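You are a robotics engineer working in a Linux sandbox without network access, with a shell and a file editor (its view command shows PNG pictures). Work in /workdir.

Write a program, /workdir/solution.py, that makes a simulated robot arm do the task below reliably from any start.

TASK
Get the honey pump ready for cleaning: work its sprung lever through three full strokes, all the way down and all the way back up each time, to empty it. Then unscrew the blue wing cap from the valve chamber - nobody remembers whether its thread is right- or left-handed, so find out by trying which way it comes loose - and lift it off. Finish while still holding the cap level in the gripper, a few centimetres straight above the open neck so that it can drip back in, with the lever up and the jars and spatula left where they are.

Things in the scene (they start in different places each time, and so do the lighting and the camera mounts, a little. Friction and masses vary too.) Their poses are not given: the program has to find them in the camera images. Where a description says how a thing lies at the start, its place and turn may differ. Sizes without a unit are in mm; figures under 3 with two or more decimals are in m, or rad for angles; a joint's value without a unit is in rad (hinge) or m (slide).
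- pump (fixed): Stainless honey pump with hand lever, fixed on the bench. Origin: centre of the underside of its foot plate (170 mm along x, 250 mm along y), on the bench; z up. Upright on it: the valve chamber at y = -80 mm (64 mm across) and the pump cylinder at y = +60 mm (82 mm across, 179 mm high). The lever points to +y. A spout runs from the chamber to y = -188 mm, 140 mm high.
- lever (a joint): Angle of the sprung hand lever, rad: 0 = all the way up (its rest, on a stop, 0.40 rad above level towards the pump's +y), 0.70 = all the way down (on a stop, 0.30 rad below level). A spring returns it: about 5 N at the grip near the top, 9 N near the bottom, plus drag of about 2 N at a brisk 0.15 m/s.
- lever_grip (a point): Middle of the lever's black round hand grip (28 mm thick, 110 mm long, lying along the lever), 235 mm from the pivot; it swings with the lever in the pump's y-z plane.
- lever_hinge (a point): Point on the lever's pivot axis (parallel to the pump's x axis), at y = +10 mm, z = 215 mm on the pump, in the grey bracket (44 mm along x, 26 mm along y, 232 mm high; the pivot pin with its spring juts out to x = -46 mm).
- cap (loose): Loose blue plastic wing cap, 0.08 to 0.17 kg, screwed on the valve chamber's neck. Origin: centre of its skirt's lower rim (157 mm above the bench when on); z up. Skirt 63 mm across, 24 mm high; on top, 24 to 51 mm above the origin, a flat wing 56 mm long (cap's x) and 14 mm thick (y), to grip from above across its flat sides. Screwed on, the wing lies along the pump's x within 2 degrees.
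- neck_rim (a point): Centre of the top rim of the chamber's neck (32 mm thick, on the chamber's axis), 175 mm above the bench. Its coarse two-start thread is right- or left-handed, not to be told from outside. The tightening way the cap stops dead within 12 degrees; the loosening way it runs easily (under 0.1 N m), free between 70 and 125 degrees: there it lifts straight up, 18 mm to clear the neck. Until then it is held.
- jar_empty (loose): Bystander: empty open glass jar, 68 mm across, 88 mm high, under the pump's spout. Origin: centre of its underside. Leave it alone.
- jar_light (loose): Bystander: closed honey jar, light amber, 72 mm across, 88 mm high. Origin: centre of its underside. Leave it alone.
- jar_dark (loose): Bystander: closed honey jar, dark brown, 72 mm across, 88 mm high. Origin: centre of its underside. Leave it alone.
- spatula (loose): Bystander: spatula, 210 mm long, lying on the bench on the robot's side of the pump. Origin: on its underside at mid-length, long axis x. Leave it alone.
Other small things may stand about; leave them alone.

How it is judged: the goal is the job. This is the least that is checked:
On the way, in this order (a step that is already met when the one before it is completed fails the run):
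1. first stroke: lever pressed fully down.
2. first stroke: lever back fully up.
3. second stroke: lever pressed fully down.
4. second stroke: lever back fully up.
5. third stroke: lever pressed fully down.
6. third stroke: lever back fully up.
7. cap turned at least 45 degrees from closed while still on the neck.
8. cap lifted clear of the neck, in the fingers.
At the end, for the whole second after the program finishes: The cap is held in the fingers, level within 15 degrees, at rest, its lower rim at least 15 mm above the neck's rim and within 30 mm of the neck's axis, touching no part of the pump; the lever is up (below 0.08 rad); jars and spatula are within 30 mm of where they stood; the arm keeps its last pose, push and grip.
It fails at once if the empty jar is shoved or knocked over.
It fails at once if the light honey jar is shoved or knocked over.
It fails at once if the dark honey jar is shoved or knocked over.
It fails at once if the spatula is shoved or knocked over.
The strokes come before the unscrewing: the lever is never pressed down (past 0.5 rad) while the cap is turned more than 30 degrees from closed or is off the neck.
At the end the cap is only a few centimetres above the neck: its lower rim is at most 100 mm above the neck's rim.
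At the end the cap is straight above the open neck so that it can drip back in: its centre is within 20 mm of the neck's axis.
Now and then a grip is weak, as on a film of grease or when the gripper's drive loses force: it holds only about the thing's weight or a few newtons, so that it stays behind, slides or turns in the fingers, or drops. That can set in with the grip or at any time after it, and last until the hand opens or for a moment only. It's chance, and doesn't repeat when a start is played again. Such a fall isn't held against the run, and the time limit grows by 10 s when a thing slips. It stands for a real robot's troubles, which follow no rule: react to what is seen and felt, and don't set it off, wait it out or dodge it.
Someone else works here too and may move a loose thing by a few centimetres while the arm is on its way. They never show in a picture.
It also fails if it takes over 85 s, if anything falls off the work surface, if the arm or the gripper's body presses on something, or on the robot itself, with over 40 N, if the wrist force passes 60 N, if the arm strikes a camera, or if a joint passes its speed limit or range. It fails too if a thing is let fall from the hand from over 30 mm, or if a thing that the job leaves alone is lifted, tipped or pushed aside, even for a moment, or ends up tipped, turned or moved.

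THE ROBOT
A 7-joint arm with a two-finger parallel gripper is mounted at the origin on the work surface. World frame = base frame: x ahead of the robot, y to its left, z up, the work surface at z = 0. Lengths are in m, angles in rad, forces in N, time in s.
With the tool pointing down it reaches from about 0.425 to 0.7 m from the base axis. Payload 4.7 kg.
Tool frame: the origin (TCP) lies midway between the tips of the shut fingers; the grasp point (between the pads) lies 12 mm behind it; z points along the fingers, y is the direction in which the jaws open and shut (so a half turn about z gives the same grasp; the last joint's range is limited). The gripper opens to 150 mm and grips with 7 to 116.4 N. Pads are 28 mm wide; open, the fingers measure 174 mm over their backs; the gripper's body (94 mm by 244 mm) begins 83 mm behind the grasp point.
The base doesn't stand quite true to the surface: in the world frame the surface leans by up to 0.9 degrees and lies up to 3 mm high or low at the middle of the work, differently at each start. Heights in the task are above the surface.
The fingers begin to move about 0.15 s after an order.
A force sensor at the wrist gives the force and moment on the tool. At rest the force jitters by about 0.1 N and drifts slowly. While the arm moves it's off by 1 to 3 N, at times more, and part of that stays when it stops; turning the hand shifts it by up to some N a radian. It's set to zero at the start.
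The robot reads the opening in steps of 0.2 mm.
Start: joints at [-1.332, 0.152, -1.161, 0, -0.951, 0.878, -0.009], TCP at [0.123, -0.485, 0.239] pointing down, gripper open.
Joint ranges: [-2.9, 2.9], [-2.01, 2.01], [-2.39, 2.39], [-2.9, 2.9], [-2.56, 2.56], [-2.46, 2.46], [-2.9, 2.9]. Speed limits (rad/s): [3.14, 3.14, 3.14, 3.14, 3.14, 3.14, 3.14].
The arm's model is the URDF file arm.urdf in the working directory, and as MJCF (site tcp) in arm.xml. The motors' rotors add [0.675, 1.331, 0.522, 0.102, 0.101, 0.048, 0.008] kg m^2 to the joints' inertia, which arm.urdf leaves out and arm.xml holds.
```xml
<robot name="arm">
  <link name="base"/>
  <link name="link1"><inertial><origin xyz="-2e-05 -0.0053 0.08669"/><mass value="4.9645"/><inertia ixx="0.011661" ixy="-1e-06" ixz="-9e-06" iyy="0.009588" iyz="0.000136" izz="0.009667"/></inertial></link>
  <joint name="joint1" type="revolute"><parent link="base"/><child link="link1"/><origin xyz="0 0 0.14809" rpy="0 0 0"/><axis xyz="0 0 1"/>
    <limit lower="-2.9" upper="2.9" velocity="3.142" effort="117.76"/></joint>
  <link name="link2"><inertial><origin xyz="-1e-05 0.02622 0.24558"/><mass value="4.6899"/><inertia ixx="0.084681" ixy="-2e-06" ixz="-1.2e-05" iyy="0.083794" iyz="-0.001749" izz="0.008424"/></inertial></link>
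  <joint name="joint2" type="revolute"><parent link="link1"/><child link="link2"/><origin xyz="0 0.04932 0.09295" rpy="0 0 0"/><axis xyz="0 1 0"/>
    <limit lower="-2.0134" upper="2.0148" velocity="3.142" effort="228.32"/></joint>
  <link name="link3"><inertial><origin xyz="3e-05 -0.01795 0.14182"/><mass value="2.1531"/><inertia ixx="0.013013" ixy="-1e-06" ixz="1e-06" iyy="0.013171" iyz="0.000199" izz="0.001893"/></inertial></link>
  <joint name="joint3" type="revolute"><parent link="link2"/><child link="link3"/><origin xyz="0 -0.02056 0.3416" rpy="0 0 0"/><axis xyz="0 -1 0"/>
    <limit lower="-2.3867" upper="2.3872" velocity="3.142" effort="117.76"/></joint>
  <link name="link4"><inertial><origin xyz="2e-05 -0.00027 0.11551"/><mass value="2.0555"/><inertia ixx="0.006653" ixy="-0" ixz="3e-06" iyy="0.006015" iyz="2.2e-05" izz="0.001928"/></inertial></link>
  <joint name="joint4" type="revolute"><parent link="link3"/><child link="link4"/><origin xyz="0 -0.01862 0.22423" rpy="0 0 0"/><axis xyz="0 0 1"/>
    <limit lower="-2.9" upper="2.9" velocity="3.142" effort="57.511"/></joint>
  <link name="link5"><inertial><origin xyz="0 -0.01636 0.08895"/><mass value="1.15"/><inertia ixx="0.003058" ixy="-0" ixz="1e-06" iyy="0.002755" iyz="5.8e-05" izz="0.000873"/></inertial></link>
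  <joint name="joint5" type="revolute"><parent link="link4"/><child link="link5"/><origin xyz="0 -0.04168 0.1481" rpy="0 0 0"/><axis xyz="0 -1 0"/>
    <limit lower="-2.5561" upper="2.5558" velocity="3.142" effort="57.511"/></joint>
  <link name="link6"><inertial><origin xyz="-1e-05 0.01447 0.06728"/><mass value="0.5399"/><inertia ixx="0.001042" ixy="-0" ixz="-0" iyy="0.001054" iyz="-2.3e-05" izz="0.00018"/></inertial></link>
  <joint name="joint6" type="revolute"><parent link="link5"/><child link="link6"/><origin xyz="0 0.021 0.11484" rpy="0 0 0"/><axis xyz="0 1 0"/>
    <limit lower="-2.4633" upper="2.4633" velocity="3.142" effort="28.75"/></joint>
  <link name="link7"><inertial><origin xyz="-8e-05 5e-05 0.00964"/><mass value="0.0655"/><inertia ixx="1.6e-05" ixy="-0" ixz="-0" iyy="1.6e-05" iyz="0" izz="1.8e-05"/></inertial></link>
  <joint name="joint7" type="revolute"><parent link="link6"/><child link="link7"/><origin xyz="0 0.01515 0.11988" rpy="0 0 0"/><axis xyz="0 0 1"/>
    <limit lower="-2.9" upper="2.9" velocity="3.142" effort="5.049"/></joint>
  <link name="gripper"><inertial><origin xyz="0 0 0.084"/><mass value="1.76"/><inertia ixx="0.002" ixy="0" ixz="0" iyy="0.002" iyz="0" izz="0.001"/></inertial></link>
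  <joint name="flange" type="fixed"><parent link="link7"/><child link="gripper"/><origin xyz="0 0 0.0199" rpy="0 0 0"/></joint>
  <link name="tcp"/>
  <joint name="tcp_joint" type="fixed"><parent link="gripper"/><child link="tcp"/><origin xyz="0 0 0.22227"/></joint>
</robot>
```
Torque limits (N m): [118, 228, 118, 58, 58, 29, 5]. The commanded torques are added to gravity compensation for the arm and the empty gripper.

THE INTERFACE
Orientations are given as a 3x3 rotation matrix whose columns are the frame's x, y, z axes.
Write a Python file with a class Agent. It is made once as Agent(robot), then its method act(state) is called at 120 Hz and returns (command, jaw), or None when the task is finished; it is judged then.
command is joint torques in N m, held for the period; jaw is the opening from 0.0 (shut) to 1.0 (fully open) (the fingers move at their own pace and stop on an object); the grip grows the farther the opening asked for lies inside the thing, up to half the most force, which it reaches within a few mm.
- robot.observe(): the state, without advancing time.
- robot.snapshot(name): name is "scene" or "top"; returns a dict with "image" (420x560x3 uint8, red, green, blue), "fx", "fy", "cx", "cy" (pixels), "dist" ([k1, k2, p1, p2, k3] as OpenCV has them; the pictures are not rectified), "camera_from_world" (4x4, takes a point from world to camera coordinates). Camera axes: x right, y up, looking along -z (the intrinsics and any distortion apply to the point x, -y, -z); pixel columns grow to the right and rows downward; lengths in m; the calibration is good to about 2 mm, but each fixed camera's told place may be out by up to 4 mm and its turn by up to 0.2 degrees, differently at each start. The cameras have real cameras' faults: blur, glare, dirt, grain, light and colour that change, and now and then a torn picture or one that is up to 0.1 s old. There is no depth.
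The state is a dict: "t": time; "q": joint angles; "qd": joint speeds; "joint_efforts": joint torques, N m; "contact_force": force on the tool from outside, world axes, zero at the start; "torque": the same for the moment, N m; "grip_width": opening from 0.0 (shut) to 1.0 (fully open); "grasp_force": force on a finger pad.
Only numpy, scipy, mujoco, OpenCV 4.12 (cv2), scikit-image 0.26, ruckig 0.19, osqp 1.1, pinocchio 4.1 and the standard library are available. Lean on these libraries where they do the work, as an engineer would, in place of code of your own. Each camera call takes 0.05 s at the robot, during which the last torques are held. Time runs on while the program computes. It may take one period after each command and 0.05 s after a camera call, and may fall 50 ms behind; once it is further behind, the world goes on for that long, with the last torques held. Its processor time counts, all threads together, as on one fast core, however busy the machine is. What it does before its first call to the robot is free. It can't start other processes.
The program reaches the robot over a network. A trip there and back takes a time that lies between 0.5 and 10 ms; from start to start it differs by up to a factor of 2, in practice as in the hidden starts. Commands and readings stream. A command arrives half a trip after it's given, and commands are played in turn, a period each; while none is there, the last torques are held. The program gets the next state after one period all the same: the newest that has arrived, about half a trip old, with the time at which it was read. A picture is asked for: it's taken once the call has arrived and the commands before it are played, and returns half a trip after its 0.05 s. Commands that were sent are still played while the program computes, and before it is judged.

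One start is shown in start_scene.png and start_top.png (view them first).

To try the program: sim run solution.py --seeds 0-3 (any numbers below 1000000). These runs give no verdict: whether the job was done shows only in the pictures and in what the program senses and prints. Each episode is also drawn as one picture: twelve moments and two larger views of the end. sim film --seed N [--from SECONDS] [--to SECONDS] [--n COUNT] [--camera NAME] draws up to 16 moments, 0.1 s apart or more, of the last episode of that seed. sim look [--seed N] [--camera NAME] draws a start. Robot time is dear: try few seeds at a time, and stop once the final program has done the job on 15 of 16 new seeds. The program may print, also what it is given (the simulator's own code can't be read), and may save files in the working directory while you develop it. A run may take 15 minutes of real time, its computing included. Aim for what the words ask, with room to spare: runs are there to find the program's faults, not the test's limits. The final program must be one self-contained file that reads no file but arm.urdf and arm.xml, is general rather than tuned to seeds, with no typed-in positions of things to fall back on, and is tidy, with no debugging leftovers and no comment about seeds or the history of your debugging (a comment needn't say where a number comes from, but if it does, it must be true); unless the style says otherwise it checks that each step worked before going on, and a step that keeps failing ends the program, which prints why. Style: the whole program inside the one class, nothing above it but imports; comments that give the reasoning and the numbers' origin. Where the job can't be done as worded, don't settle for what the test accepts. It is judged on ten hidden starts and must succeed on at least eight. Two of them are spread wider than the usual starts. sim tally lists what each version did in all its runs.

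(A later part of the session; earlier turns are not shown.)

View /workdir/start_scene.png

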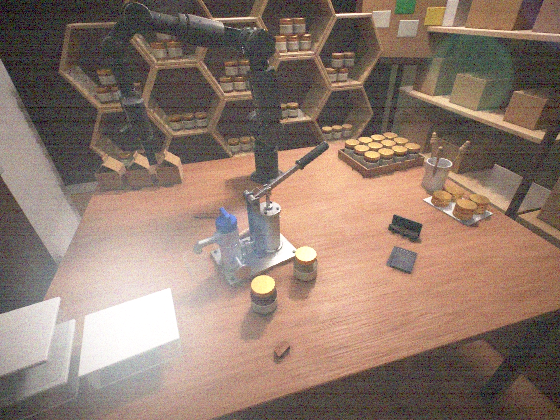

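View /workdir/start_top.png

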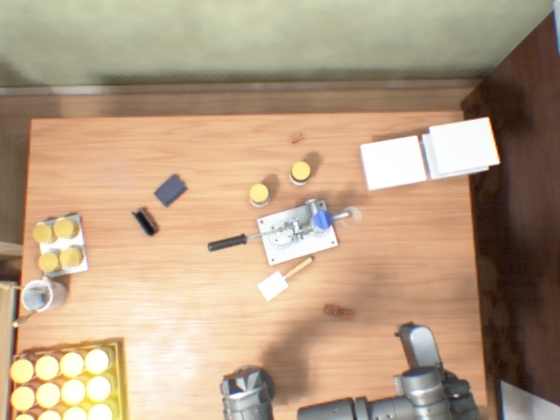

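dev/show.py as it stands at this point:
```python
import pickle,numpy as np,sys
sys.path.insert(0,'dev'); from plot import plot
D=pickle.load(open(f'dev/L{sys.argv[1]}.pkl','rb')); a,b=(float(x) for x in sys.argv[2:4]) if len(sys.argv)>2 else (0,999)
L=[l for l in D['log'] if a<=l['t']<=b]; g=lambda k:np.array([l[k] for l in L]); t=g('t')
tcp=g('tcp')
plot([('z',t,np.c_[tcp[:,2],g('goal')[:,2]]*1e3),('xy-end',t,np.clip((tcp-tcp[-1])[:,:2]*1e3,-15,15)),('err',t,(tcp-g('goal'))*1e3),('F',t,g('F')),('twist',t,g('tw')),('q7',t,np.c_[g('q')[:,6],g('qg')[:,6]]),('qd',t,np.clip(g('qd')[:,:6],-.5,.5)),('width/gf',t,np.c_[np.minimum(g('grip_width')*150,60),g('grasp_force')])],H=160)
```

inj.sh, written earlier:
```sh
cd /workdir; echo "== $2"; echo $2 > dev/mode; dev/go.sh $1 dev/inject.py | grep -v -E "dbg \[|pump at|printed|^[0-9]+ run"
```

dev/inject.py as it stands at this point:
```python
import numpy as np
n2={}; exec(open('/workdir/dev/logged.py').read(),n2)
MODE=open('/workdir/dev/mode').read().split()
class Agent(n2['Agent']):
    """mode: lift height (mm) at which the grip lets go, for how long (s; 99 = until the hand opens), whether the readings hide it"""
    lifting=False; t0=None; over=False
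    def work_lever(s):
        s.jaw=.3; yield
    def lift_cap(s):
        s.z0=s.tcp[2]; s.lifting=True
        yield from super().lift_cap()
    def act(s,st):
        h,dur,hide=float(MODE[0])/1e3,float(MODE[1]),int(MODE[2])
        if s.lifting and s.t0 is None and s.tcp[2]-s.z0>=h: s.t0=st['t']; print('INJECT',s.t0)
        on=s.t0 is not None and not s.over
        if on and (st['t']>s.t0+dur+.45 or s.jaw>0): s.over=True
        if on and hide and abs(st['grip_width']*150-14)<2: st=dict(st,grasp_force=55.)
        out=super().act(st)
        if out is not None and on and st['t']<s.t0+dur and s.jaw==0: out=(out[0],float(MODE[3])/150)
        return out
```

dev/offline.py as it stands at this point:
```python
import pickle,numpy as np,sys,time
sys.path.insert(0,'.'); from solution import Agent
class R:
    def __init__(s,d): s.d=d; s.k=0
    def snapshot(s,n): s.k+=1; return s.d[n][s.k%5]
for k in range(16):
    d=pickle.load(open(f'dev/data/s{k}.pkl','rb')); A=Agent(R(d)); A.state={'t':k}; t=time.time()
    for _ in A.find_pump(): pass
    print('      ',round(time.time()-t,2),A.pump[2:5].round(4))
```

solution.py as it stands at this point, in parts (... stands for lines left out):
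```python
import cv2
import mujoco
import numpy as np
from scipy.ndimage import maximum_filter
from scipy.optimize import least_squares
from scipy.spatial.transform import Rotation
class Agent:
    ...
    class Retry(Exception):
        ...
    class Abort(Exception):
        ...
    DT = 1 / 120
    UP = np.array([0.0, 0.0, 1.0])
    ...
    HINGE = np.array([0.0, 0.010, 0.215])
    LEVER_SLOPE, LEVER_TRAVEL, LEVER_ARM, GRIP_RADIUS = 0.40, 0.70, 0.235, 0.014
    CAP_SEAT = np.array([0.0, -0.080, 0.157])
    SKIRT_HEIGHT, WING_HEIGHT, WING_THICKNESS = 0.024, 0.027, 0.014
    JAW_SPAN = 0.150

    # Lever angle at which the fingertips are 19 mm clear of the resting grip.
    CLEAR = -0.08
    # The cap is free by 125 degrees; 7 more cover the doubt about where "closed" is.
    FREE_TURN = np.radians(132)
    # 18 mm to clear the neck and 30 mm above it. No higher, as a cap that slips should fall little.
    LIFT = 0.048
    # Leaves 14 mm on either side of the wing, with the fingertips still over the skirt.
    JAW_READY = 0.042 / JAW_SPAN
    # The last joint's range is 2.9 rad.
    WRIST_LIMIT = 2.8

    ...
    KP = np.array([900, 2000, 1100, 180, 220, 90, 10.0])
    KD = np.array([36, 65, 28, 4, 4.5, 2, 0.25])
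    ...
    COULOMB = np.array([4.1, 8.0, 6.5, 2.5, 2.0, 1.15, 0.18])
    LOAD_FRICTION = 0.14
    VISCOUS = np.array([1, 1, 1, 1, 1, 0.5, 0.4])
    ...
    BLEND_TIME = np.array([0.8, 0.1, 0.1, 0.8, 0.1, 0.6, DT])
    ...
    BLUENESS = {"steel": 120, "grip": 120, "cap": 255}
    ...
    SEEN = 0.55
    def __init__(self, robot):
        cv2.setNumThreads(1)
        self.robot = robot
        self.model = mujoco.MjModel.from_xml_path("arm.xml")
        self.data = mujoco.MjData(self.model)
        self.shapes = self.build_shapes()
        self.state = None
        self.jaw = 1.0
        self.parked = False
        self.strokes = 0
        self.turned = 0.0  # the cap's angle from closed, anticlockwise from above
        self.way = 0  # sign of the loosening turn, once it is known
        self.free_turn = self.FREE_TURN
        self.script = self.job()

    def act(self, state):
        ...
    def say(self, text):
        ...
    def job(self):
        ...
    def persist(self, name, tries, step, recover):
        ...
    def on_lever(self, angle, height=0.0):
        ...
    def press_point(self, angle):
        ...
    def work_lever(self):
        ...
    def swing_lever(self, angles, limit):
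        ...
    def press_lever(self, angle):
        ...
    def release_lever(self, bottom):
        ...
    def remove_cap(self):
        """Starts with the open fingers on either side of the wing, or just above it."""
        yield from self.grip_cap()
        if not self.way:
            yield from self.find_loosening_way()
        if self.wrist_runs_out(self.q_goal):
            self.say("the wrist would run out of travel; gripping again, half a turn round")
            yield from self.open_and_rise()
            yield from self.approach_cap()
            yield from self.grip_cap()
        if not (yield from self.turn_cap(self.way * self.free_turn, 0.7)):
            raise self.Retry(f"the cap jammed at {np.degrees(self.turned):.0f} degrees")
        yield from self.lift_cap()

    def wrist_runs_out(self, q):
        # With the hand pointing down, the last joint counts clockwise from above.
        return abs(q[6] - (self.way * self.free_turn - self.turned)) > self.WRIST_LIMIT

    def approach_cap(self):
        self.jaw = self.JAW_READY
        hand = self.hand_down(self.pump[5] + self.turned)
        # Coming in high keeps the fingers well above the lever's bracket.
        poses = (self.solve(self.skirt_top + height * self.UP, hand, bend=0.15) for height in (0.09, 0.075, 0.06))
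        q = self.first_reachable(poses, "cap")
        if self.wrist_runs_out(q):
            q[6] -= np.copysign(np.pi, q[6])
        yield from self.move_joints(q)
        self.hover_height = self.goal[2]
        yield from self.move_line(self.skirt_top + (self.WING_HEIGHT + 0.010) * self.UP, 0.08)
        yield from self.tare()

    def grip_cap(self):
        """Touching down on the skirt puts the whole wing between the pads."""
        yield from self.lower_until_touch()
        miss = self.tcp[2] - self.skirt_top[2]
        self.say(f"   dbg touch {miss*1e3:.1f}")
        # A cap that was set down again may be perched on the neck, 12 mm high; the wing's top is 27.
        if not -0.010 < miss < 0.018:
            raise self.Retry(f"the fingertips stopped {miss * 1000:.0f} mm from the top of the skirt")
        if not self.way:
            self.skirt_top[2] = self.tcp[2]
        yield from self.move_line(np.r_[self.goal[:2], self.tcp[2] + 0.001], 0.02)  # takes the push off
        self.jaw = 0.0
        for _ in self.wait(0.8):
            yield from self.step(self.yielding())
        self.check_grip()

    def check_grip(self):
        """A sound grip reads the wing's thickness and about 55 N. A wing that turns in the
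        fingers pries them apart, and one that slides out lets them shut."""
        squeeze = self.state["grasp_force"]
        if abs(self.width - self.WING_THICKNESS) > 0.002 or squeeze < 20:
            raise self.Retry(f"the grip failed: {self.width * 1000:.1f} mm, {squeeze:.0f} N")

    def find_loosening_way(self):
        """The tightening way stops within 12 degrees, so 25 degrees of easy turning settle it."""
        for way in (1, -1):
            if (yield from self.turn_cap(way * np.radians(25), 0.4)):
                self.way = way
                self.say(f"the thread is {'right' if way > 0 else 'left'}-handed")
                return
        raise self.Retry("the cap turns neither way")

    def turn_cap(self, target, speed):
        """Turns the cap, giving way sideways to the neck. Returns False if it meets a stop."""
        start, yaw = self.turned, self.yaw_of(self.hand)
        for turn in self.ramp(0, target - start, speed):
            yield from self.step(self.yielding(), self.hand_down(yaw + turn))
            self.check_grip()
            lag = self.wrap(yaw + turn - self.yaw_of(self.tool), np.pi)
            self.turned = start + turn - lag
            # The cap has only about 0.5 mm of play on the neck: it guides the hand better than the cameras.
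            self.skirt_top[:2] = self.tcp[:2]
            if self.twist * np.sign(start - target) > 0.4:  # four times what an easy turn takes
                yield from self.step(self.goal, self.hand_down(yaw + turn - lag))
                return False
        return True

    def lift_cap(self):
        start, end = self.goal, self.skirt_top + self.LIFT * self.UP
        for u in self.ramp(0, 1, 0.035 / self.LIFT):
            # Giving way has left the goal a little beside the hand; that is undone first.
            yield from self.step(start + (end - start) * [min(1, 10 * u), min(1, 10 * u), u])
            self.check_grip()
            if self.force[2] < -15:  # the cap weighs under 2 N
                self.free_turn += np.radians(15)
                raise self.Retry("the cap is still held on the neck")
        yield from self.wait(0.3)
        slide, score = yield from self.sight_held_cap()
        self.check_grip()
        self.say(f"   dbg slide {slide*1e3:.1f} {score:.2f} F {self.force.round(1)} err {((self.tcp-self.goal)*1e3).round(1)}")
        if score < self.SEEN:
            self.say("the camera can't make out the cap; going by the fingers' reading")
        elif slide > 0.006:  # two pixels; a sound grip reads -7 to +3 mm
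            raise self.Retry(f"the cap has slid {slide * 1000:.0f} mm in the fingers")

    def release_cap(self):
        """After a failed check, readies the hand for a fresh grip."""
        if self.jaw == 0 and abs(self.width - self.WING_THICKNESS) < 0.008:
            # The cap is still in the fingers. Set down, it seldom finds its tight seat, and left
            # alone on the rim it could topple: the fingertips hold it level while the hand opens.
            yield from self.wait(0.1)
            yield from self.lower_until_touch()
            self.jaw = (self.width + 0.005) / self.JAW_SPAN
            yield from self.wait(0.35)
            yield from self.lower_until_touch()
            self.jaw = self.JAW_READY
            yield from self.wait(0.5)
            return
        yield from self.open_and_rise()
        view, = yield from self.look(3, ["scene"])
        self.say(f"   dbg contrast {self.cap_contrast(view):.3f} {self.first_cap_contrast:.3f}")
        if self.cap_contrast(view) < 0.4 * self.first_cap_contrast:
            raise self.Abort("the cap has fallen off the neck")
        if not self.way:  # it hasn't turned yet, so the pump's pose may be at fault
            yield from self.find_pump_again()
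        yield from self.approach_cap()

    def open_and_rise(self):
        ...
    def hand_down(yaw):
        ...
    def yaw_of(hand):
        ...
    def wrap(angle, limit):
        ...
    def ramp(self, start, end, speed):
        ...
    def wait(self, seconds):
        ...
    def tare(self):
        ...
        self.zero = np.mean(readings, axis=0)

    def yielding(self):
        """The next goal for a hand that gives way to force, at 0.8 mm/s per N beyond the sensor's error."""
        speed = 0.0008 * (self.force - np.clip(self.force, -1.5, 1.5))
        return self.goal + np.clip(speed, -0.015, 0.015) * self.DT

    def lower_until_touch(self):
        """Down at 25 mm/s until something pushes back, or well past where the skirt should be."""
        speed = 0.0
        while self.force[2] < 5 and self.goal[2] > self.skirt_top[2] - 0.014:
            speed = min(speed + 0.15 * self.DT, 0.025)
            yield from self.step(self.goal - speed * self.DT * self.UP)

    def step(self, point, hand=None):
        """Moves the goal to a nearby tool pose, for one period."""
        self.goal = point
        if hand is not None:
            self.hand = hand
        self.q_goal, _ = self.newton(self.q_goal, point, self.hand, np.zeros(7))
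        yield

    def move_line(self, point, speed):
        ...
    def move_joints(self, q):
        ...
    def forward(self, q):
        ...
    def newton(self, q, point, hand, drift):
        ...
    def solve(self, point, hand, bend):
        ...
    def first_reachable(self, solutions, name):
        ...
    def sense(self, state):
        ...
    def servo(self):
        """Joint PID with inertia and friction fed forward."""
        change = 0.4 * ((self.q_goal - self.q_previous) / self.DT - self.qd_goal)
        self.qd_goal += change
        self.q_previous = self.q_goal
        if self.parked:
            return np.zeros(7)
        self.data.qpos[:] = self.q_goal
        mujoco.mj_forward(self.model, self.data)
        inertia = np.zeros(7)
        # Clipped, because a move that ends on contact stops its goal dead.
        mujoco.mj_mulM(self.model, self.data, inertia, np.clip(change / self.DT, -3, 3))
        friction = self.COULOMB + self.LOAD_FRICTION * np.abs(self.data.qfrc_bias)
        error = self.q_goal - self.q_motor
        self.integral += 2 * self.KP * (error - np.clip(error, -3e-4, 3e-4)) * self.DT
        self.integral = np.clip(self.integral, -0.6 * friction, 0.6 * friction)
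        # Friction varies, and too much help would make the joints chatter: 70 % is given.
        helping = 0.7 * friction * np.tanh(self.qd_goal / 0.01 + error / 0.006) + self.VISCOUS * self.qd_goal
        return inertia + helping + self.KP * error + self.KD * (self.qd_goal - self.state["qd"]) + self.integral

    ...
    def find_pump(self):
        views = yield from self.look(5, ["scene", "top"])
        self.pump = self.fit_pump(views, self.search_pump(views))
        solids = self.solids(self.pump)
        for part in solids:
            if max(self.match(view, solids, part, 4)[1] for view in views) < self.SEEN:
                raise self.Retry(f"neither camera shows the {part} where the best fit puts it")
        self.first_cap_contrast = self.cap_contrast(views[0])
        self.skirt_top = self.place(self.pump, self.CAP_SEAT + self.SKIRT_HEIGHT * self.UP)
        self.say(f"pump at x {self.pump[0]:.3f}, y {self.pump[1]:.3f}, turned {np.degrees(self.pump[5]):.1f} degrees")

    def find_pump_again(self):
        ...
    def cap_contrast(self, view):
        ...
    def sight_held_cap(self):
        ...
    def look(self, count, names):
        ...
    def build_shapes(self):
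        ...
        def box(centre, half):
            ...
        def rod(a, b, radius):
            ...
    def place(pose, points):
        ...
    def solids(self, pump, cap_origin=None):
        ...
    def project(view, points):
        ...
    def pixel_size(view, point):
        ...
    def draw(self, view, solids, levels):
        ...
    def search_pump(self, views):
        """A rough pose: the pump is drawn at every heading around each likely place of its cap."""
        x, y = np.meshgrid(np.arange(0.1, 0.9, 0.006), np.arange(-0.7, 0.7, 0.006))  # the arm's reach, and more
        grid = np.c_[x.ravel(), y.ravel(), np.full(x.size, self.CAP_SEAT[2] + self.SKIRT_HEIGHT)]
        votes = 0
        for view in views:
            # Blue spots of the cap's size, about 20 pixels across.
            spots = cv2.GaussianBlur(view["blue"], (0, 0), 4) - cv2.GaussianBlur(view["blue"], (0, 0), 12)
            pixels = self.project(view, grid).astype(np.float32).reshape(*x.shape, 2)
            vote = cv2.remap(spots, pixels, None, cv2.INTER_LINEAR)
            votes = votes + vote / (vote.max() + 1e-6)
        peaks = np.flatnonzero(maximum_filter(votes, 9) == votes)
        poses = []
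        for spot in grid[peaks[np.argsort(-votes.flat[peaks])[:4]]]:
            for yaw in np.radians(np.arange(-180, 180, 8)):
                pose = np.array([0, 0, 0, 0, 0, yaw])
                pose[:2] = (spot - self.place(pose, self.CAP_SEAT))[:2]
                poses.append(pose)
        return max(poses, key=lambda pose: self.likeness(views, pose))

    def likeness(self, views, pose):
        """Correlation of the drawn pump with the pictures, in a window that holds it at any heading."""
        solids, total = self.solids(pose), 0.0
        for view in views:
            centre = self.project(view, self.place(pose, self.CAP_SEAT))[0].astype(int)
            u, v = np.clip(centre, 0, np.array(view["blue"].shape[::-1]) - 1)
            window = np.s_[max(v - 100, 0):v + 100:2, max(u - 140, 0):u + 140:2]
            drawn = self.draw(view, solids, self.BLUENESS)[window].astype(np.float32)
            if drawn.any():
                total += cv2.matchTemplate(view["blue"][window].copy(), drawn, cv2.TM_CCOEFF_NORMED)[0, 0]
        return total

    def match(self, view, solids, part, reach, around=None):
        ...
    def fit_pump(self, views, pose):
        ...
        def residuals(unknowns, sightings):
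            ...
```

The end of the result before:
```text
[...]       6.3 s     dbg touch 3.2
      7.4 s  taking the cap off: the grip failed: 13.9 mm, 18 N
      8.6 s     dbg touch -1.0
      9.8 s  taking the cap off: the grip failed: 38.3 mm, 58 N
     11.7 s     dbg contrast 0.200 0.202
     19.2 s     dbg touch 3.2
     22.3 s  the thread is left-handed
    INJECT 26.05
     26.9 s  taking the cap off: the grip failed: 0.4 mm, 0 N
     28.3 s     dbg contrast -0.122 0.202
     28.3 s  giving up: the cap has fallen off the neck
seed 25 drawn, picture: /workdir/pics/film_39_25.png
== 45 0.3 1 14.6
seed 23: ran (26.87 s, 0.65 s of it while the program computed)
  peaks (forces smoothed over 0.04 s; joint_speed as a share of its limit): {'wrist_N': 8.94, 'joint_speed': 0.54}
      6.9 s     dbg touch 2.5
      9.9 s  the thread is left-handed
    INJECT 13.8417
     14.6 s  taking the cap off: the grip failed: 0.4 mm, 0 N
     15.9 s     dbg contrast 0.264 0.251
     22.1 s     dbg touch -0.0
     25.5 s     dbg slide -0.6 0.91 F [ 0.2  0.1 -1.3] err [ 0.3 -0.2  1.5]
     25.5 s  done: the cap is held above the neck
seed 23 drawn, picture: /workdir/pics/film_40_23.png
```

```bash
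cd /workdir; python dev/show.py 25 5.8 11
```

View /tmp/p.png

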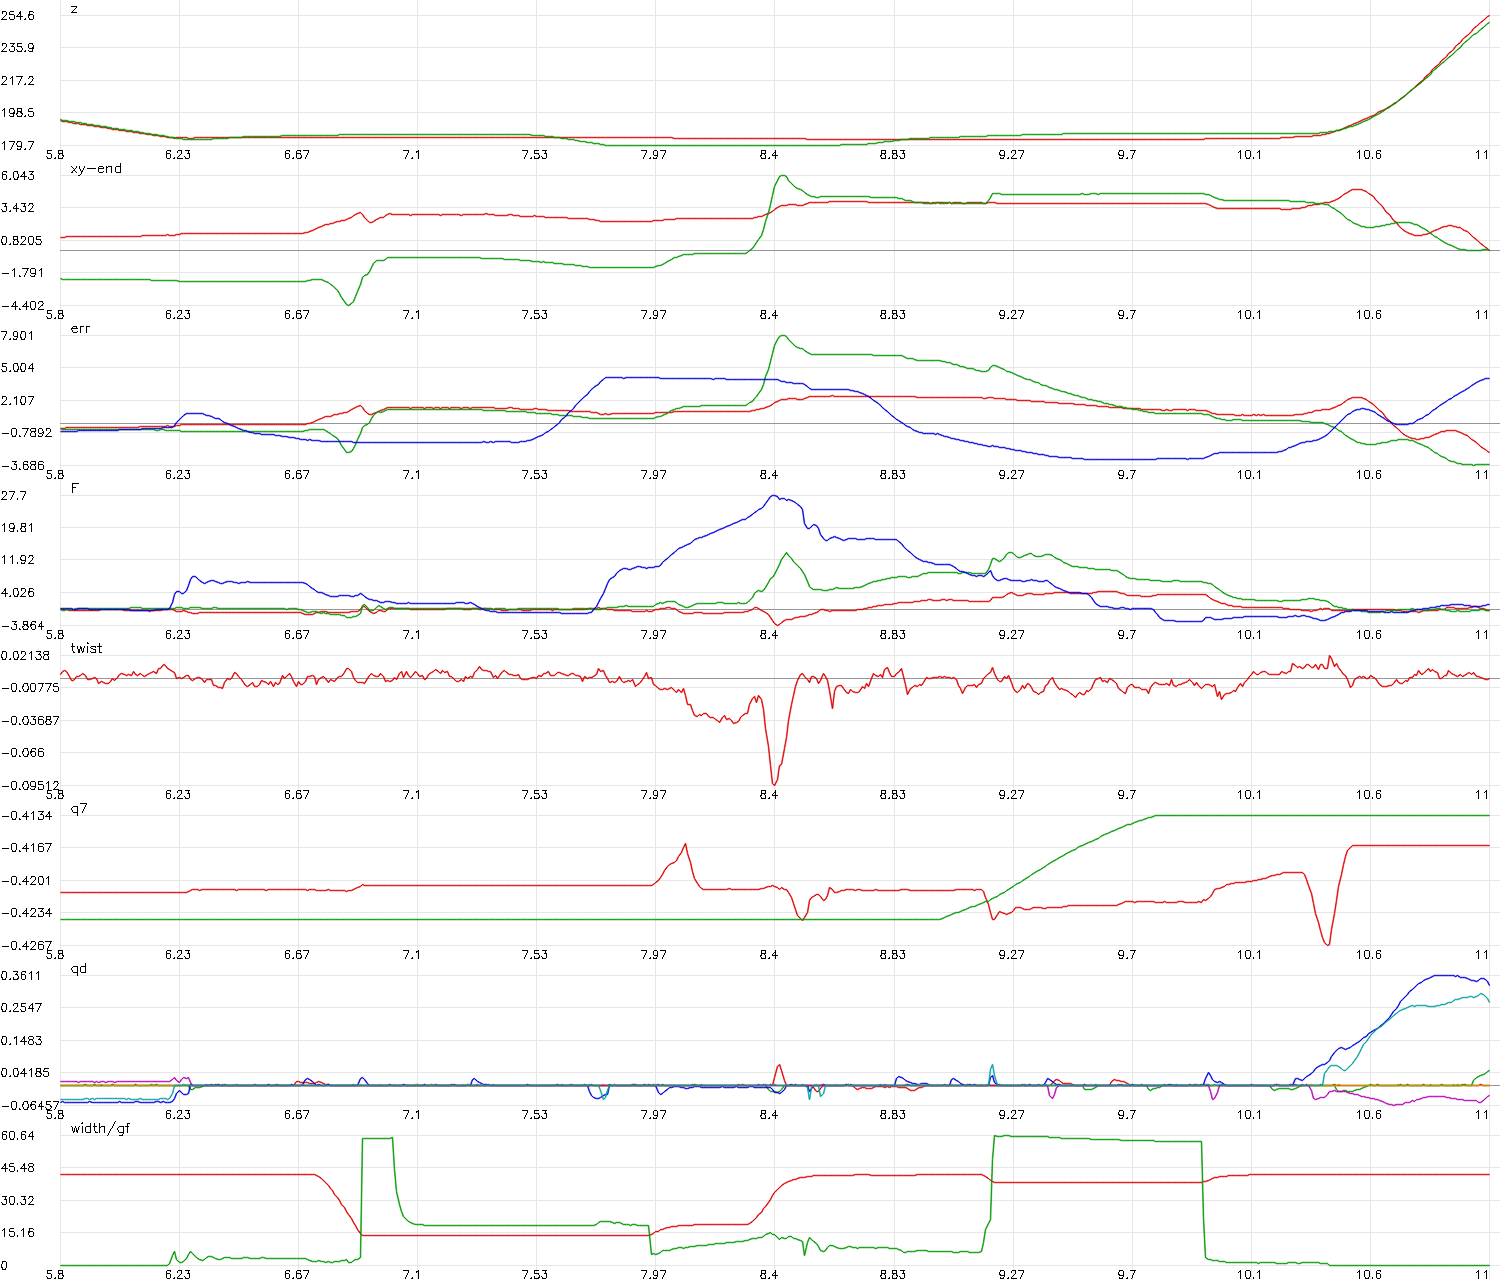

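```bash
cd /workdir; python - <<'E'
s=open('solution.py').read()
a=s.index("    def lower_until_touch"); b=s.index("    def step(self")
s=s[:a]+'''    def touch_down(self):
        """Lowers the hand until something pushes back, or well past where the skirt should be, then
        backs off 1 mm so that the fingers can move without rubbing. Returns the height of the touch."""
        floor = self.skirt_top[2] - 0.014
        yield from self.creep(-0.025, lambda: self.force[2] > 5 or self.goal[2] < floor)
        touch = self.tcp[2]
        yield from self.creep(0.012, lambda: self.tcp[2] > touch + 0.001 or self.goal[2] > touch + 0.008)
        return touch

    def creep(self, speed, arrived):
        """Moves up or down by what is measured: friction lets the goal run a few mm ahead of the hand."""
        share = 0.0
        while not arrived():
            share = min(share + self.DT / 0.15, 1.0)
            yield from self.step(self.goal + share * speed * self.DT * self.UP)
        self.relax(np.r_[self.goal[:2], self.tcp[2]], self.hand)

    def relax(self, point, hand):
        """Takes the goal back to where the hand has stopped, without a jolt, so that no push builds up."""
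        self.goal, self.hand = point, hand
        self.q_goal = self.q_previous = self.newton(self.q_goal, point, hand, np.zeros(7))[0]
        self.integral[:] = 0

'''+s[b:]
s=s.replace('''        yield from self.lower_until_touch()
        miss = self.tcp[2] - self.skirt_top[2]
''','''        touch = yield from self.touch_down()
        miss = touch - self.skirt_top[2]
''')
s=s.replace('''            self.skirt_top[2] = self.tcp[2]
        yield from self.move_line(np.r_[self.goal[:2], self.tcp[2] + 0.001], 0.02)  # takes the push off
''','''            self.skirt_top[2] = touch
''')
s=s.replace("yield from self.lower_until_touch()","yield from self.touch_down()")
s=s.replace("yield from self.step(self.goal, self.hand_down(yaw + turn - lag))","self.relax(self.goal, self.hand_down(yaw + turn - lag))")
s=s.replace("or squeeze < 20:","or squeeze < 35:")
s=s.replace('''        self.integral = np.clip(''','''        self.integral[self.integral * error < 0] *= 0.85  # friction has changed sides
        self.integral = np.clip(''')
s=s.replace('''        if self.wrist_runs_out(q):
            q[6] -= np.copysign(np.pi, q[6])
        yield from self.move_joints(q)
''','''        # The wing looks the same after half a turn: take the nearer grip that leaves enough travel.
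        grips = (q, np.r_[q[:6], q[6] - np.copysign(np.pi, q[6])])
        q = min(grips, key=lambda g: (self.wrist_runs_out(g), abs(g[6] - self.q_goal[6])))
        yield from self.move_joints(q)
''')
s=s.replace('''        # With the hand pointing down, the last joint counts clockwise from above.
        return abs(q[6] - (self.way * self.free_turn - self.turned)) > self.WRIST_LIMIT
''','''        # With the hand pointing down, the last joint counts clockwise from above.
        goals = [self.way * self.free_turn] if self.way else [-self.TRIAL_TURN, self.TRIAL_TURN]
        return any(abs(q[6] - (angle - self.turned)) > self.WRIST_LIMIT for angle in goals + [self.turned])
''')
s=s.replace('''        """The tightening way stops within 12 degrees, so 25 degrees of easy turning settle it."""
''','')
s=s.replace("way * np.radians(25), 0.4","way * self.TRIAL_TURN, 0.4")
s=s.replace('''    # The cap is free by 125''','''    # The tightening way stops within 12 degrees, so 25 degrees of easy turning settle the way.
    TRIAL_TURN = np.radians(25)
    # The cap is free by 125''')
open('solution.py','w').write(s)
s=open('dev/inject.py').read()
s=s.replace("        out=super().act(st)\n","        if on and hide==2 and st['t']>s.t0+.15: st=dict(st,grasp_force=9.)\n        out=super().act(st)\n").replace("if on and hide and","if on and hide==1 and")
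open('dev/inject.py','w').write(s)
E
bash dev/inj.sh 20 "38 99 2 13.7"; bash dev/inj.sh 21 "25 99 2 13.7"; bash dev/inj.sh 25 "44 99 2 13.7"; python dev/show.py 20 11 22
```

View /tmp/p.png

```text
== 38 99 2 13.7
seed 20: ran (21.03 s, 0.62 s of it while the program computed)
  peaks (forces smoothed over 0.04 s; joint_speed as a share of its limit): {'wrist_N': 6.67, 'joint_speed': 0.42}
      6.9 s     dbg touch 2.0
      8.9 s  the thread is right-handed
    INJECT 12.4667
     12.6 s  taking the cap off: the grip failed: 13.9 mm, 9 N
     16.6 s     dbg touch -0.1
     19.7 s     dbg slide -0.8 0.85 F [ 5.1 -2.2 -1.5] err [ 0.7 -0.2  0.8]
     19.7 s  done: the cap is held above the neck
seed 20 drawn, picture: /workdir/pics/film_41_20.png
== 25 99 2 13.7
seed 21: ran (20.22 s, 0.42 s of it while the program computed)
  peaks (forces smoothed over 0.04 s; joint_speed as a share of its limit): {'wrist_N': 7.01, 'joint_speed': 0.42}
      6.7 s     dbg touch 3.3
      8.6 s  the thread is right-handed
    INJECT 12.0167
     12.2 s  taking the cap off: the grip failed: 13.9 mm, 9 N
     15.8 s     dbg touch -0.1
     18.9 s     dbg slide -3.9 0.93 F [-0.4 -1.7 -1.1] err [0.8 0.3 0.4]
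     18.9 s  done: the cap is held above the neck
seed 21 drawn, picture: /workdir/pics/film_42_21.png
== 44 99 2 13.7
seed 25: ran (22.09 s, 0.62 s of it while the program computed)
  peaks (forces smoothed over 0.04 s; joint_speed as a share of its limit): {'wrist_N': 7.97, 'joint_speed': 0.42}
      6.8 s     dbg touch 3.2
      9.6 s  the thread is left-handed
    INJECT 13.35
     13.5 s  taking the cap off: the grip failed: 13.9 mm, 9 N
     17.7 s     dbg touch -0.1
     20.7 s     dbg slide 0.9 0.92 F [-0.2  0.3 -1. ] err [ 0.4 -0.3  0.8]
     20.7 s  done: the cap is held above the neck
seed 25 drawn, picture: /workdir/pics/film_43_25.png
```

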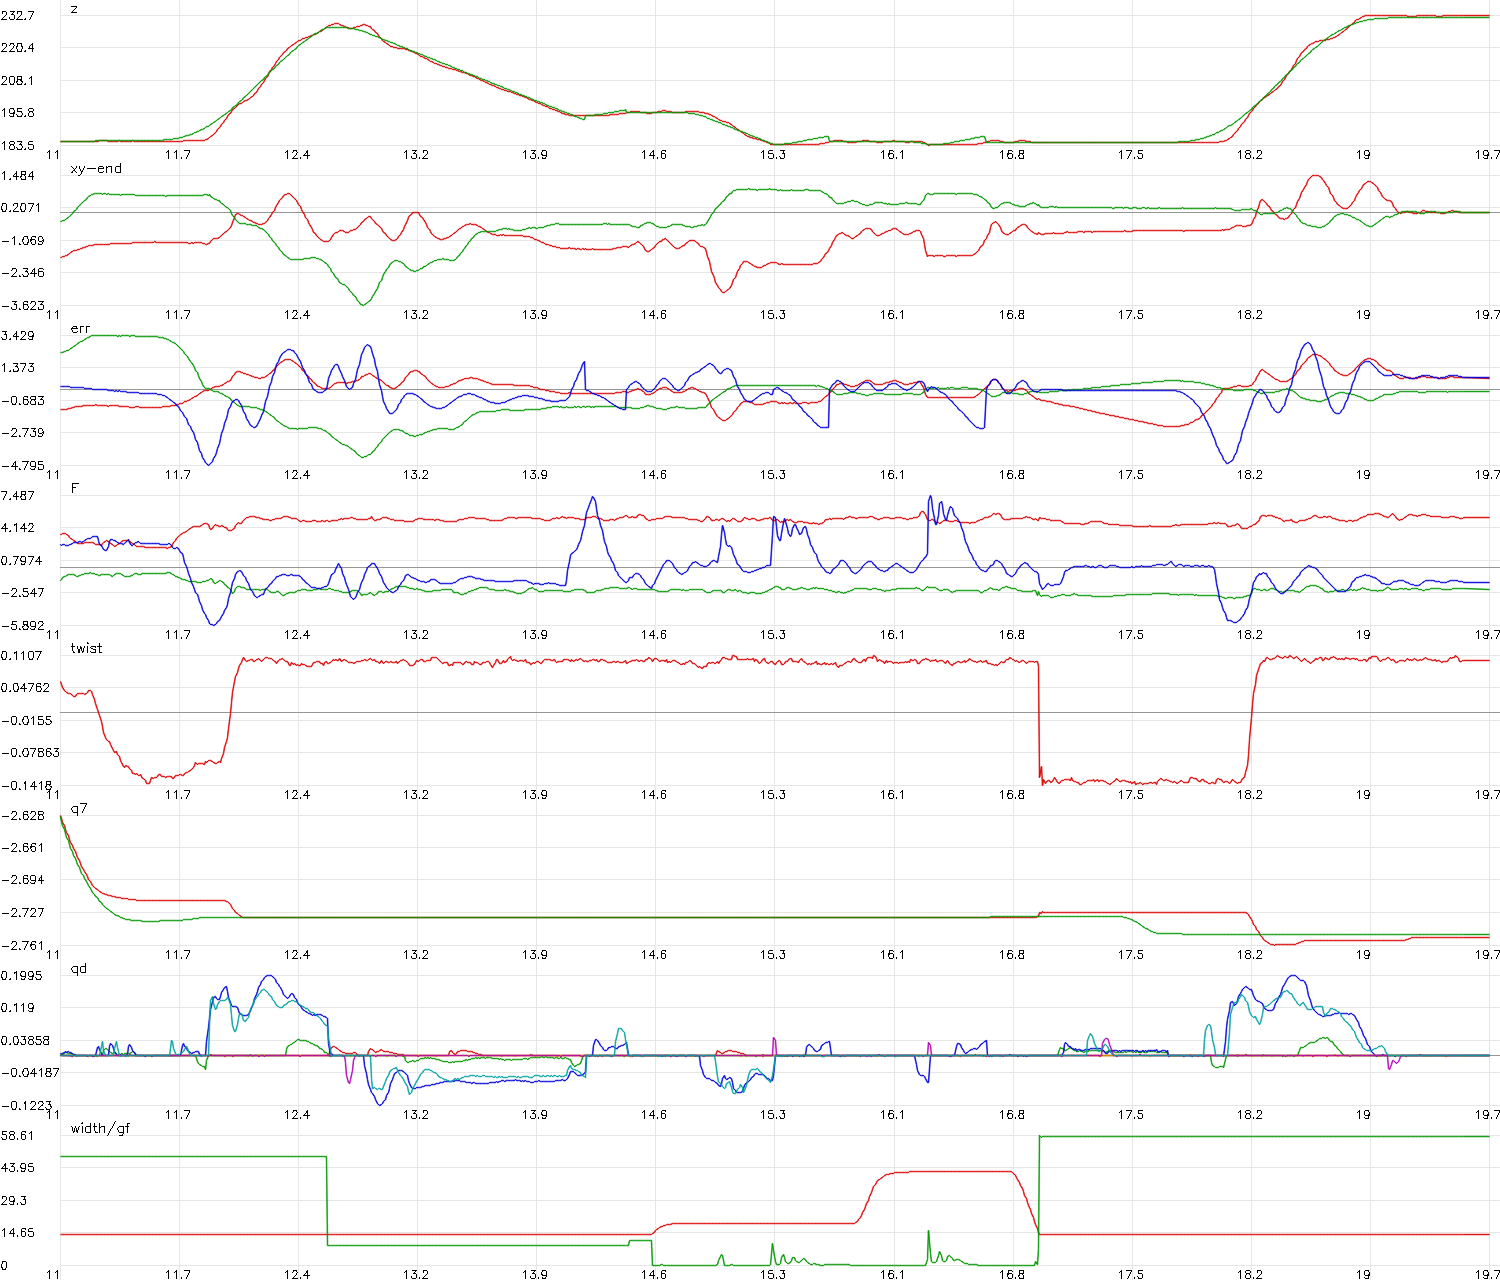

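```bash
cd /workdir; python - <<'E'
s=open('solution.py').read()
s=s.replace('''    # The cap is free by 125 degrees; 7 more cover the doubt about where "closed" is.
    FREE_TURN = np.radians(132)
''','''    # The cap is free between 70 and 125 degrees. The middle is tried first, then towards either end.
    FREE_TURNS = np.radians([97, 120, 76])
''')
s=s.replace("self.free_turn = self.FREE_TURN","self.free_turns = self.FREE_TURNS")
s=s.replace("self.way * self.free_turn,","self.way * self.free_turns[0],").replace("[self.way * self.free_turn]","[self.way * self.free_turns[0]]")
s=s.replace("self.free_turn += np.radians(15)","self.free_turns = np.roll(self.free_turns, -1)")
open('solution.py','w').write(s)
E
grep -n free_turn solution.py; for s in 20 21 25 27 6 1; do bash dev/inj.sh $s "42 0.3 1 14.6" | grep -v drawn; done
```

```text
76:        self.free_turns = self.FREE_TURNS
200:        if not (yield from self.turn_cap(self.way * self.free_turns[0], 0.7)):
206:        goals = [self.way * self.free_turns[0]] if self.way else [-self.TRIAL_TURN, self.TRIAL_TURN]
275:                self.free_turns = np.roll(self.free_turns, -1)
== 42 0.3 1 14.6
seed 20: ran (15.35 s, 0.63 s of it while the program computed)
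  peaks (forces smoothed over 0.04 s; joint_speed as a share of its limit): {'wrist_N': 7.38, 'joint_speed': 0.42}
      7.0 s     dbg touch 1.9
      8.9 s  the thread is right-handed
    INJECT 11.75
     12.7 s  taking the cap off: the grip failed: 0.4 mm, 0 N
     14.0 s     dbg contrast -0.026 0.253
     14.0 s  giving up: the cap has fallen off the neck
== 42 0.3 1 14.6
seed 21: ran (21.82 s, 0.66 s of it while the program computed)
  peaks (forces smoothed over 0.04 s; joint_speed as a share of its limit): {'wrist_N': 7.98, 'joint_speed': 0.42}
      6.9 s     dbg touch 3.3
      8.8 s  the thread is right-handed
    INJECT 11.6833
     12.6 s  taking the cap off: the grip failed: 0.4 mm, 0 N
     13.9 s     dbg contrast 0.133 0.125
     17.4 s     dbg touch 0.0
     20.5 s     dbg slide -4.8 0.93 F [-0.1 -0.2 -1. ] err [ 0.5 -0.1  0.8]
     20.5 s  done: the cap is held above the neck
== 42 0.3 1 14.6
seed 25: ran (22.49 s, 0.6 s of it while the program computed)
  peaks (forces smoothed over 0.04 s; joint_speed as a share of its limit): {'wrist_N': 7.85, 'joint_speed': 0.42}
      6.7 s     dbg touch 3.2
      9.5 s  the thread is left-handed
    INJECT 12.4
     13.3 s  taking the cap off: the grip failed: 0.4 mm, 0 N
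     14.6 s     dbg contrast 0.211 0.202
     18.1 s     dbg touch 0.1
     21.1 s     dbg slide 0.1 0.93 F [ 0.  -0.2 -0.6] err [ 0.4 -0.2  0.5]
     21.1 s  done: the cap is held above the neck
== 42 0.3 1 14.6
seed 27: ran (16.12 s, 0.56 s of it while the program computed)
  peaks (forces smoothed over 0.04 s; joint_speed as a share of its limit): {'wrist_N': 7.24, 'joint_speed': 0.42}
      6.9 s     dbg touch 1.1
      9.7 s  the thread is left-handed
    INJECT 12.575
     13.5 s  taking the cap off: the grip failed: 0.4 mm, 0 N
     14.8 s     dbg contrast -0.165 0.260
     14.8 s  giving up: the cap has fallen off the neck
== 42 0.3 1 14.6
seed 6: ran (28.94 s, 0.69 s of it while the program computed)
  peaks (forces smoothed over 0.04 s; joint_speed as a share of its limit): {'wrist_N': 9.8, 'joint_speed': 0.42}
      7.0 s     dbg touch 1.8
      8.9 s  the thread is right-handed
    INJECT 11.85
     12.7 s  taking the cap off: the grip failed: 0.4 mm, 0 N
     14.0 s     dbg contrast 0.172 0.078
     16.2 s     dbg touch 27.8
     16.2 s  taking the cap off: the fingertips stopped 28 mm from the top of the skirt
     17.8 s     dbg contrast 0.166 0.078
     20.0 s     dbg touch 27.4
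     20.0 s  taking the cap off: the fingertips stopped 27 mm from the top of the skirt
     21.6 s     dbg contrast 0.159 0.078
     23.8 s     dbg touch 27.3
     23.8 s  taking the cap off: the fingertips stopped 27 mm from the top of the skirt
     25.4 s     dbg contrast 0.153 0.078
     27.6 s     dbg touch 28.4
     27.6 s  taking the cap off: the fingertips stopped 28 mm from the top of the skirt
     27.6 s  giving up: taking the cap off failed 5 times
== 42 0.3 1 14.6
seed 1: ran (16.57 s, 0.58 s of it while the program computed)
  peaks (forces smoothed over 0.04 s; joint_speed as a share of its limit): {'wrist_N': 7.06, 'joint_speed': 0.42}
      7.4 s     dbg touch 2.1
     10.2 s  the thread is left-handed
    INJECT 13.05
     13.9 s  taking the cap off: the grip failed: 0.4 mm, 0 N
     15.3 s     dbg contrast -0.079 0.172
     15.3 s  giving up: the cap has fallen off the neck
```

```bash
cd /workdir; ls -t pics | head -6; python -c "
import cv2,numpy as np,glob,os
fs=sorted(glob.glob('pics/film_*'),key=os.path.getmtime)[-6:]; out=[]
for f in [fs[0],fs[3],fs[4],fs[5]]:
    im=cv2.imread(f); out.append(cv2.resize(im[800:1080,720:1060],None,fx=2.2,fy=2.2,interpolation=cv2.INTER_CUBIC))
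cv2.imwrite('/tmp/f.png',np.vstack([np.hstack(out[:2]),np.hstack(out[2:])]))"
```

View /tmp/f.png

```text
film_49_1.png
film_48_6.png
film_47_27.png
film_46_25.png
film_45_21.png
film_44_20.png
```

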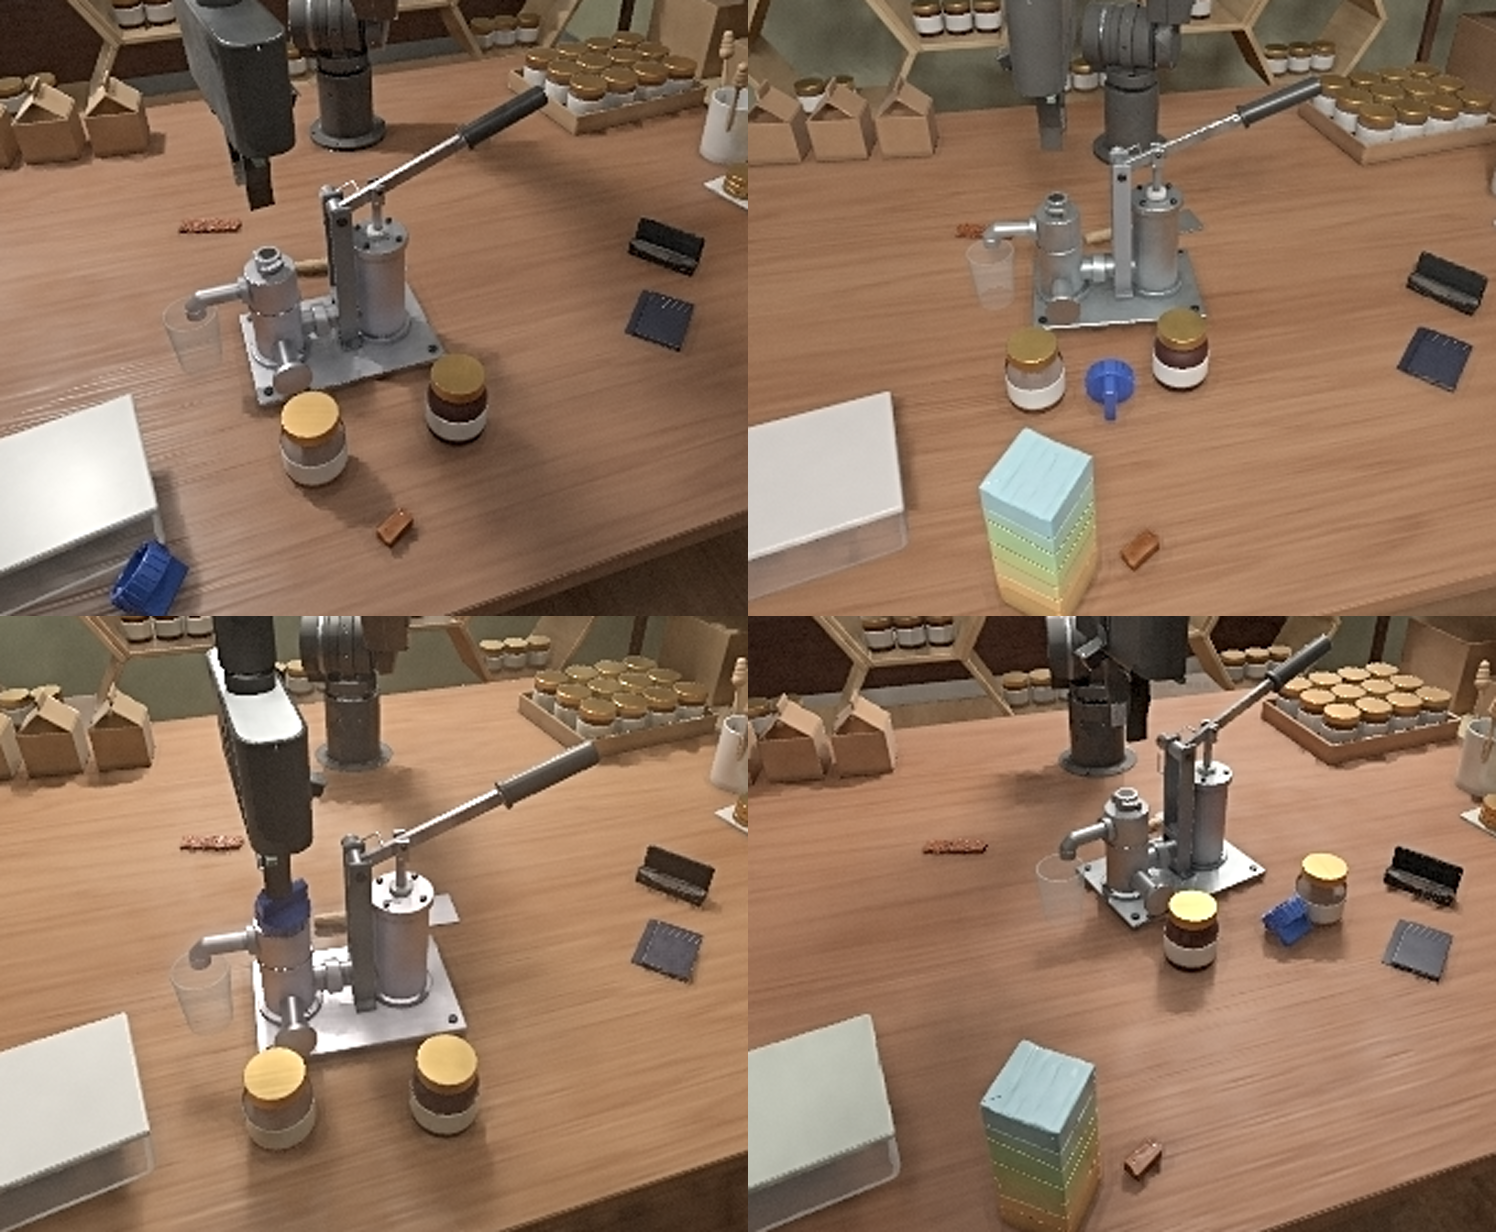

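```bash
cd /workdir; python - <<'E'
import re
s=open('solution.py').read()
s=s.replace('''        if not -0.010 < miss < 0.018:
''','''        if miss > 0.018 and self.way:
            # A cap that dropped back on may have spun. The open jaws take a wing within 38 degrees
            # of square, so two headings cover all of its travel.
            self.turned = self.way * np.radians(30 if abs(self.turned) > np.radians(60) else 95)
        if not -0.010 < miss <= 0.018:
''')
s=s.replace('''        votes = 0
        for view in views:''','''        votes = []
        for view in views:''')
a=s.index("            votes = votes + vote"); b=s.index("            for yaw in np.radians(np.arange(-180")
s=s[:a]+'''            votes.append(vote / (vote.max() + 1e-6))
        # The best places by both cameras, and by each alone in case the other is dazzled.
        places = []
        for vote in [sum(votes)] + votes:
            peaks = np.flatnonzero(maximum_filter(vote, 9) == vote)
            places.extend(grid[peaks[np.argsort(-vote.flat[peaks])[:2]]])
        poses = []
        for spot in places:
'''+s[b:]
s=s.replace('''        for part in solids:
            if max(self.match(view, solids, part, 4)[1] for view in views) < self.SEEN:
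                raise self.Retry(f"neither camera shows the {part} where the best fit puts it")
''','''        unseen = [part for part in solids if all(self.match(view, solids, part, 4)[1] < self.SEEN for view in views)]
        if len(unseen) > 1:  # glare may hide one part; two fix the pose
            raise self.Retry(f"neither camera shows the {' or the '.join(unseen)} where the best fit puts them")
''')
open('solution.py','w').write(s)
E
cat > dev/offline.py <<'E'
import pickle,numpy as np,sys,time,cv2,io,contextlib
sys.path.insert(0,'.'); from solution import Agent
np.set_printoptions(precision=1,suppress=True); rng=np.random.default_rng(0)
class R:
    def __init__(s,d,bad): s.d=d; s.k=0; s.bad=bad
    def snapshot(s,n):
        s.k+=1; x=dict(s.d[n][s.k%5])
        if s.bad==n: x['image']=np.clip(235+cv2.GaussianBlur(rng.normal(0,40,(420,560,3)),(0,0),2),0,255).astype(np.uint8)
        return x
for k in range(16):
    d=pickle.load(open(f'dev/data/s{k}.pkl','rb')); out=[]
    for bad in (None,'scene','top'):
        A=Agent(R(d,bad)); A.state={'t':k}; t=time.time()
        try:
            with contextlib.redirect_stdout(io.StringIO()):
                for _ in A.find_pump(): pass
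            p=np.r_[A.skirt_top,A.press_point(0)]*1e3
            if bad is None: p0=p; out.append(round(time.time()-t,2))
            else: out.append(p-p0)
        except A.Retry as e: out.append(str(e))
    print(k,*out)
E
python dev/offline.py
cat > dev/reach.py <<'E'
import numpy as np,sys
sys.path.insert(0,'.'); from solution import Agent
from scipy.spatial.transform import Rotation
A=Agent(None); rng=np.random.default_rng(0); res=[]
for i in range(400):
    A.pump=np.array([rng.uniform(.36,.72),rng.uniform(-.32,.14),0,0,0,rng.uniform(-.6,.6)])
    top=A.place(A.pump,A.CAP_SEAT+A.SKIRT_HEIGHT*A.UP); above=A.press_point(A.CLEAR)+.02*A.UP; tg=np.cross(above,A.UP)/np.hypot(*above[:2])
    q=None
    for lean in np.arange(0,.5,.05):
        q=A.solve(above,Rotation.from_rotvec(lean*tg).as_matrix()@A.hand_down(A.pump[5]),.45)
        if q is not None: break
    worst=0; mq=0; sp=0
    if q is not None:
        _,hand=A.forward(q); q=A.newton(q,A.press_point(A.CLEAR),hand,np.zeros(7))[0]
        for j,a in enumerate(np.r_[[A.CLEAR]*5,A.ramp(A.CLEAR,.78,.4)]):
            q2,e=A.newton(q,A.press_point(a),hand,np.zeros(7)); 
            if j>5: sp=max(sp,abs(q2-q).max()*120); worst=max(worst,e)
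            q=q2; mq=max(mq,(abs(q)/A.model.jnt_range[:,1]).max())
    qc=[h for h in (.09,.075,.06) if A.solve(top+h*A.UP,A.hand_down(A.pump[5]),.15) is not None]
    res.append((np.hypot(*above[:2]),lean if q is not None else 9,worst*1e3,mq,sp,np.hypot(*top[:2]),max(qc+[0])))
r=np.array(res); np.set_printoptions(precision=3,suppress=True)
for lo in np.arange(.25,.85,.05):
    m=(r[:,0]>=lo)&(r[:,0]<lo+.05); n=(r[:,5]>=lo)&(r[:,5]<lo+.05)
    print(round(lo,2),'lever lean,err,range,speed',r[m,1:5].max(0) if m.any() else None,'cap hover',r[n,6].min() if n.any() else None)
print('smallest unreachable cap radius',r[r[:,6]==0,5].min())
E
python dev/reach.py
```

```text
0 0.88 neither camera shows the steel or the grip where the best fit puts them [-11.4   3.3  -0.2 -20.1   6.8  -2.4]
1 0.9 [0.5 4.4 0.6 0.4 4.4 0.5] [ 0.9 -4.7  0.4 -1.2 -4.9 -0.3]
2 0.89 [ 1.1 -0.1  0.3  2.8  0.6 -2. ] [ -4.    2.1  -0.1 -14.6   5.8  -2.9]
3 0.83 [-1.5 -1.   1.2 -1.  -0.8  0.7] [ 6.   0.5  0.8  0.5  0.5 -0.2]
4 0.86 [ 4.8  1.8 -1.   4.5  1.7 -0.7] [-13.8   0.3  -1.4 -10.6  -0.8  -0.9]
5 0.84 [ 1.2  1.1  0.3  2.5  1.7 -1.3] [-2.5 -0.1 -0.2 -6.7  1.1 -1.6]
6 0.85 [ 0.9  0.2  0.3  1.9  0.7 -0.9] neither camera shows the steel or the grip where the best fit puts them
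7 0.88 [ 2.  -1.5 -0.5  2.1 -1.2 -1.3] [ -6.9   2.9  -0.5 -13.1   4.9  -2.8]
8 0.88 [-1.1 -1.2  0.9 -0.8 -1.3  1.1] [2.5 0.4 0.3 2.1 0.2 0.3]
9 0.91 [ 1.9  0.6 -0.3  2.2  1.  -0.9] [ -8.8   1.8  -0.8 -14.6   1.4  -2.1]
10 0.86 [ 0.8 -1.   0.2  1.5 -0.5 -1.3] [ -3.6   4.8  -0.2 -12.3   7.7  -2.7]
11 0.85 neither camera shows the steel or the grip where the best fit puts them [ 1.2 -0.5  0.2  0.8 -0.4  0.1]
12 0.88 [-0.4  1.5  0.9 -0.9  1.3  1.3] [ 2.3 -2.1  0.3  5.6 -3.2  1.3]
13 0.85 [ 4.3  2.2 -0.3  5.4  2.5 -1.4] [ -7.2  -0.6  -0.7 -11.9   0.7  -2.3]
14 0.81 [0.8 0.6 0.3 1.  0.6 0.4] [-2.6 -0.6 -0.4 -2.9 -0.6 -0.5]
15 0.87 [-1.1  2.7  1.6  0.5  3.3 -0.5] [ 7.1 -2.3  1.2 -4.1  2.1 -1.9]
0.25 lever lean,err,range,speed [0.    1.461 0.8   0.512] cap hover None
0.3 lever lean,err,range,speed [0.    1.461 0.778 0.511] cap hover 0.09
0.35 lever lean,err,range,speed [0.    1.461 0.73  0.496] cap hover 0.09
0.4 lever lean,err,range,speed [0.    1.461 0.697 0.509] cap hover 0.09
0.45 lever lean,err,range,speed [0.    1.461 0.64  0.502] cap hover 0.09
0.5 lever lean,err,range,speed [0.    1.461 0.583 0.501] cap hover 0.09
0.55 lever lean,err,range,speed [0.    1.461 0.542 0.532] cap hover 0.09
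0.6 lever lean,err,range,speed [0.15  1.461 0.547 0.546] cap hover 0.09
0.65 lever lean,err,range,speed [0.25  1.461 0.501 0.499] cap hover 0.09
0.7 lever lean,err,range,speed [0.35  1.461 0.47  0.465] cap hover 0.0
0.75 lever lean,err,range,speed [0.45  1.461 0.459 0.442] cap hover 0.0
0.8 lever lean,err,range,speed [9.    1.461 0.421 0.416] cap hover 0.0
smallest unreachable cap radius 0.740293780842952
```

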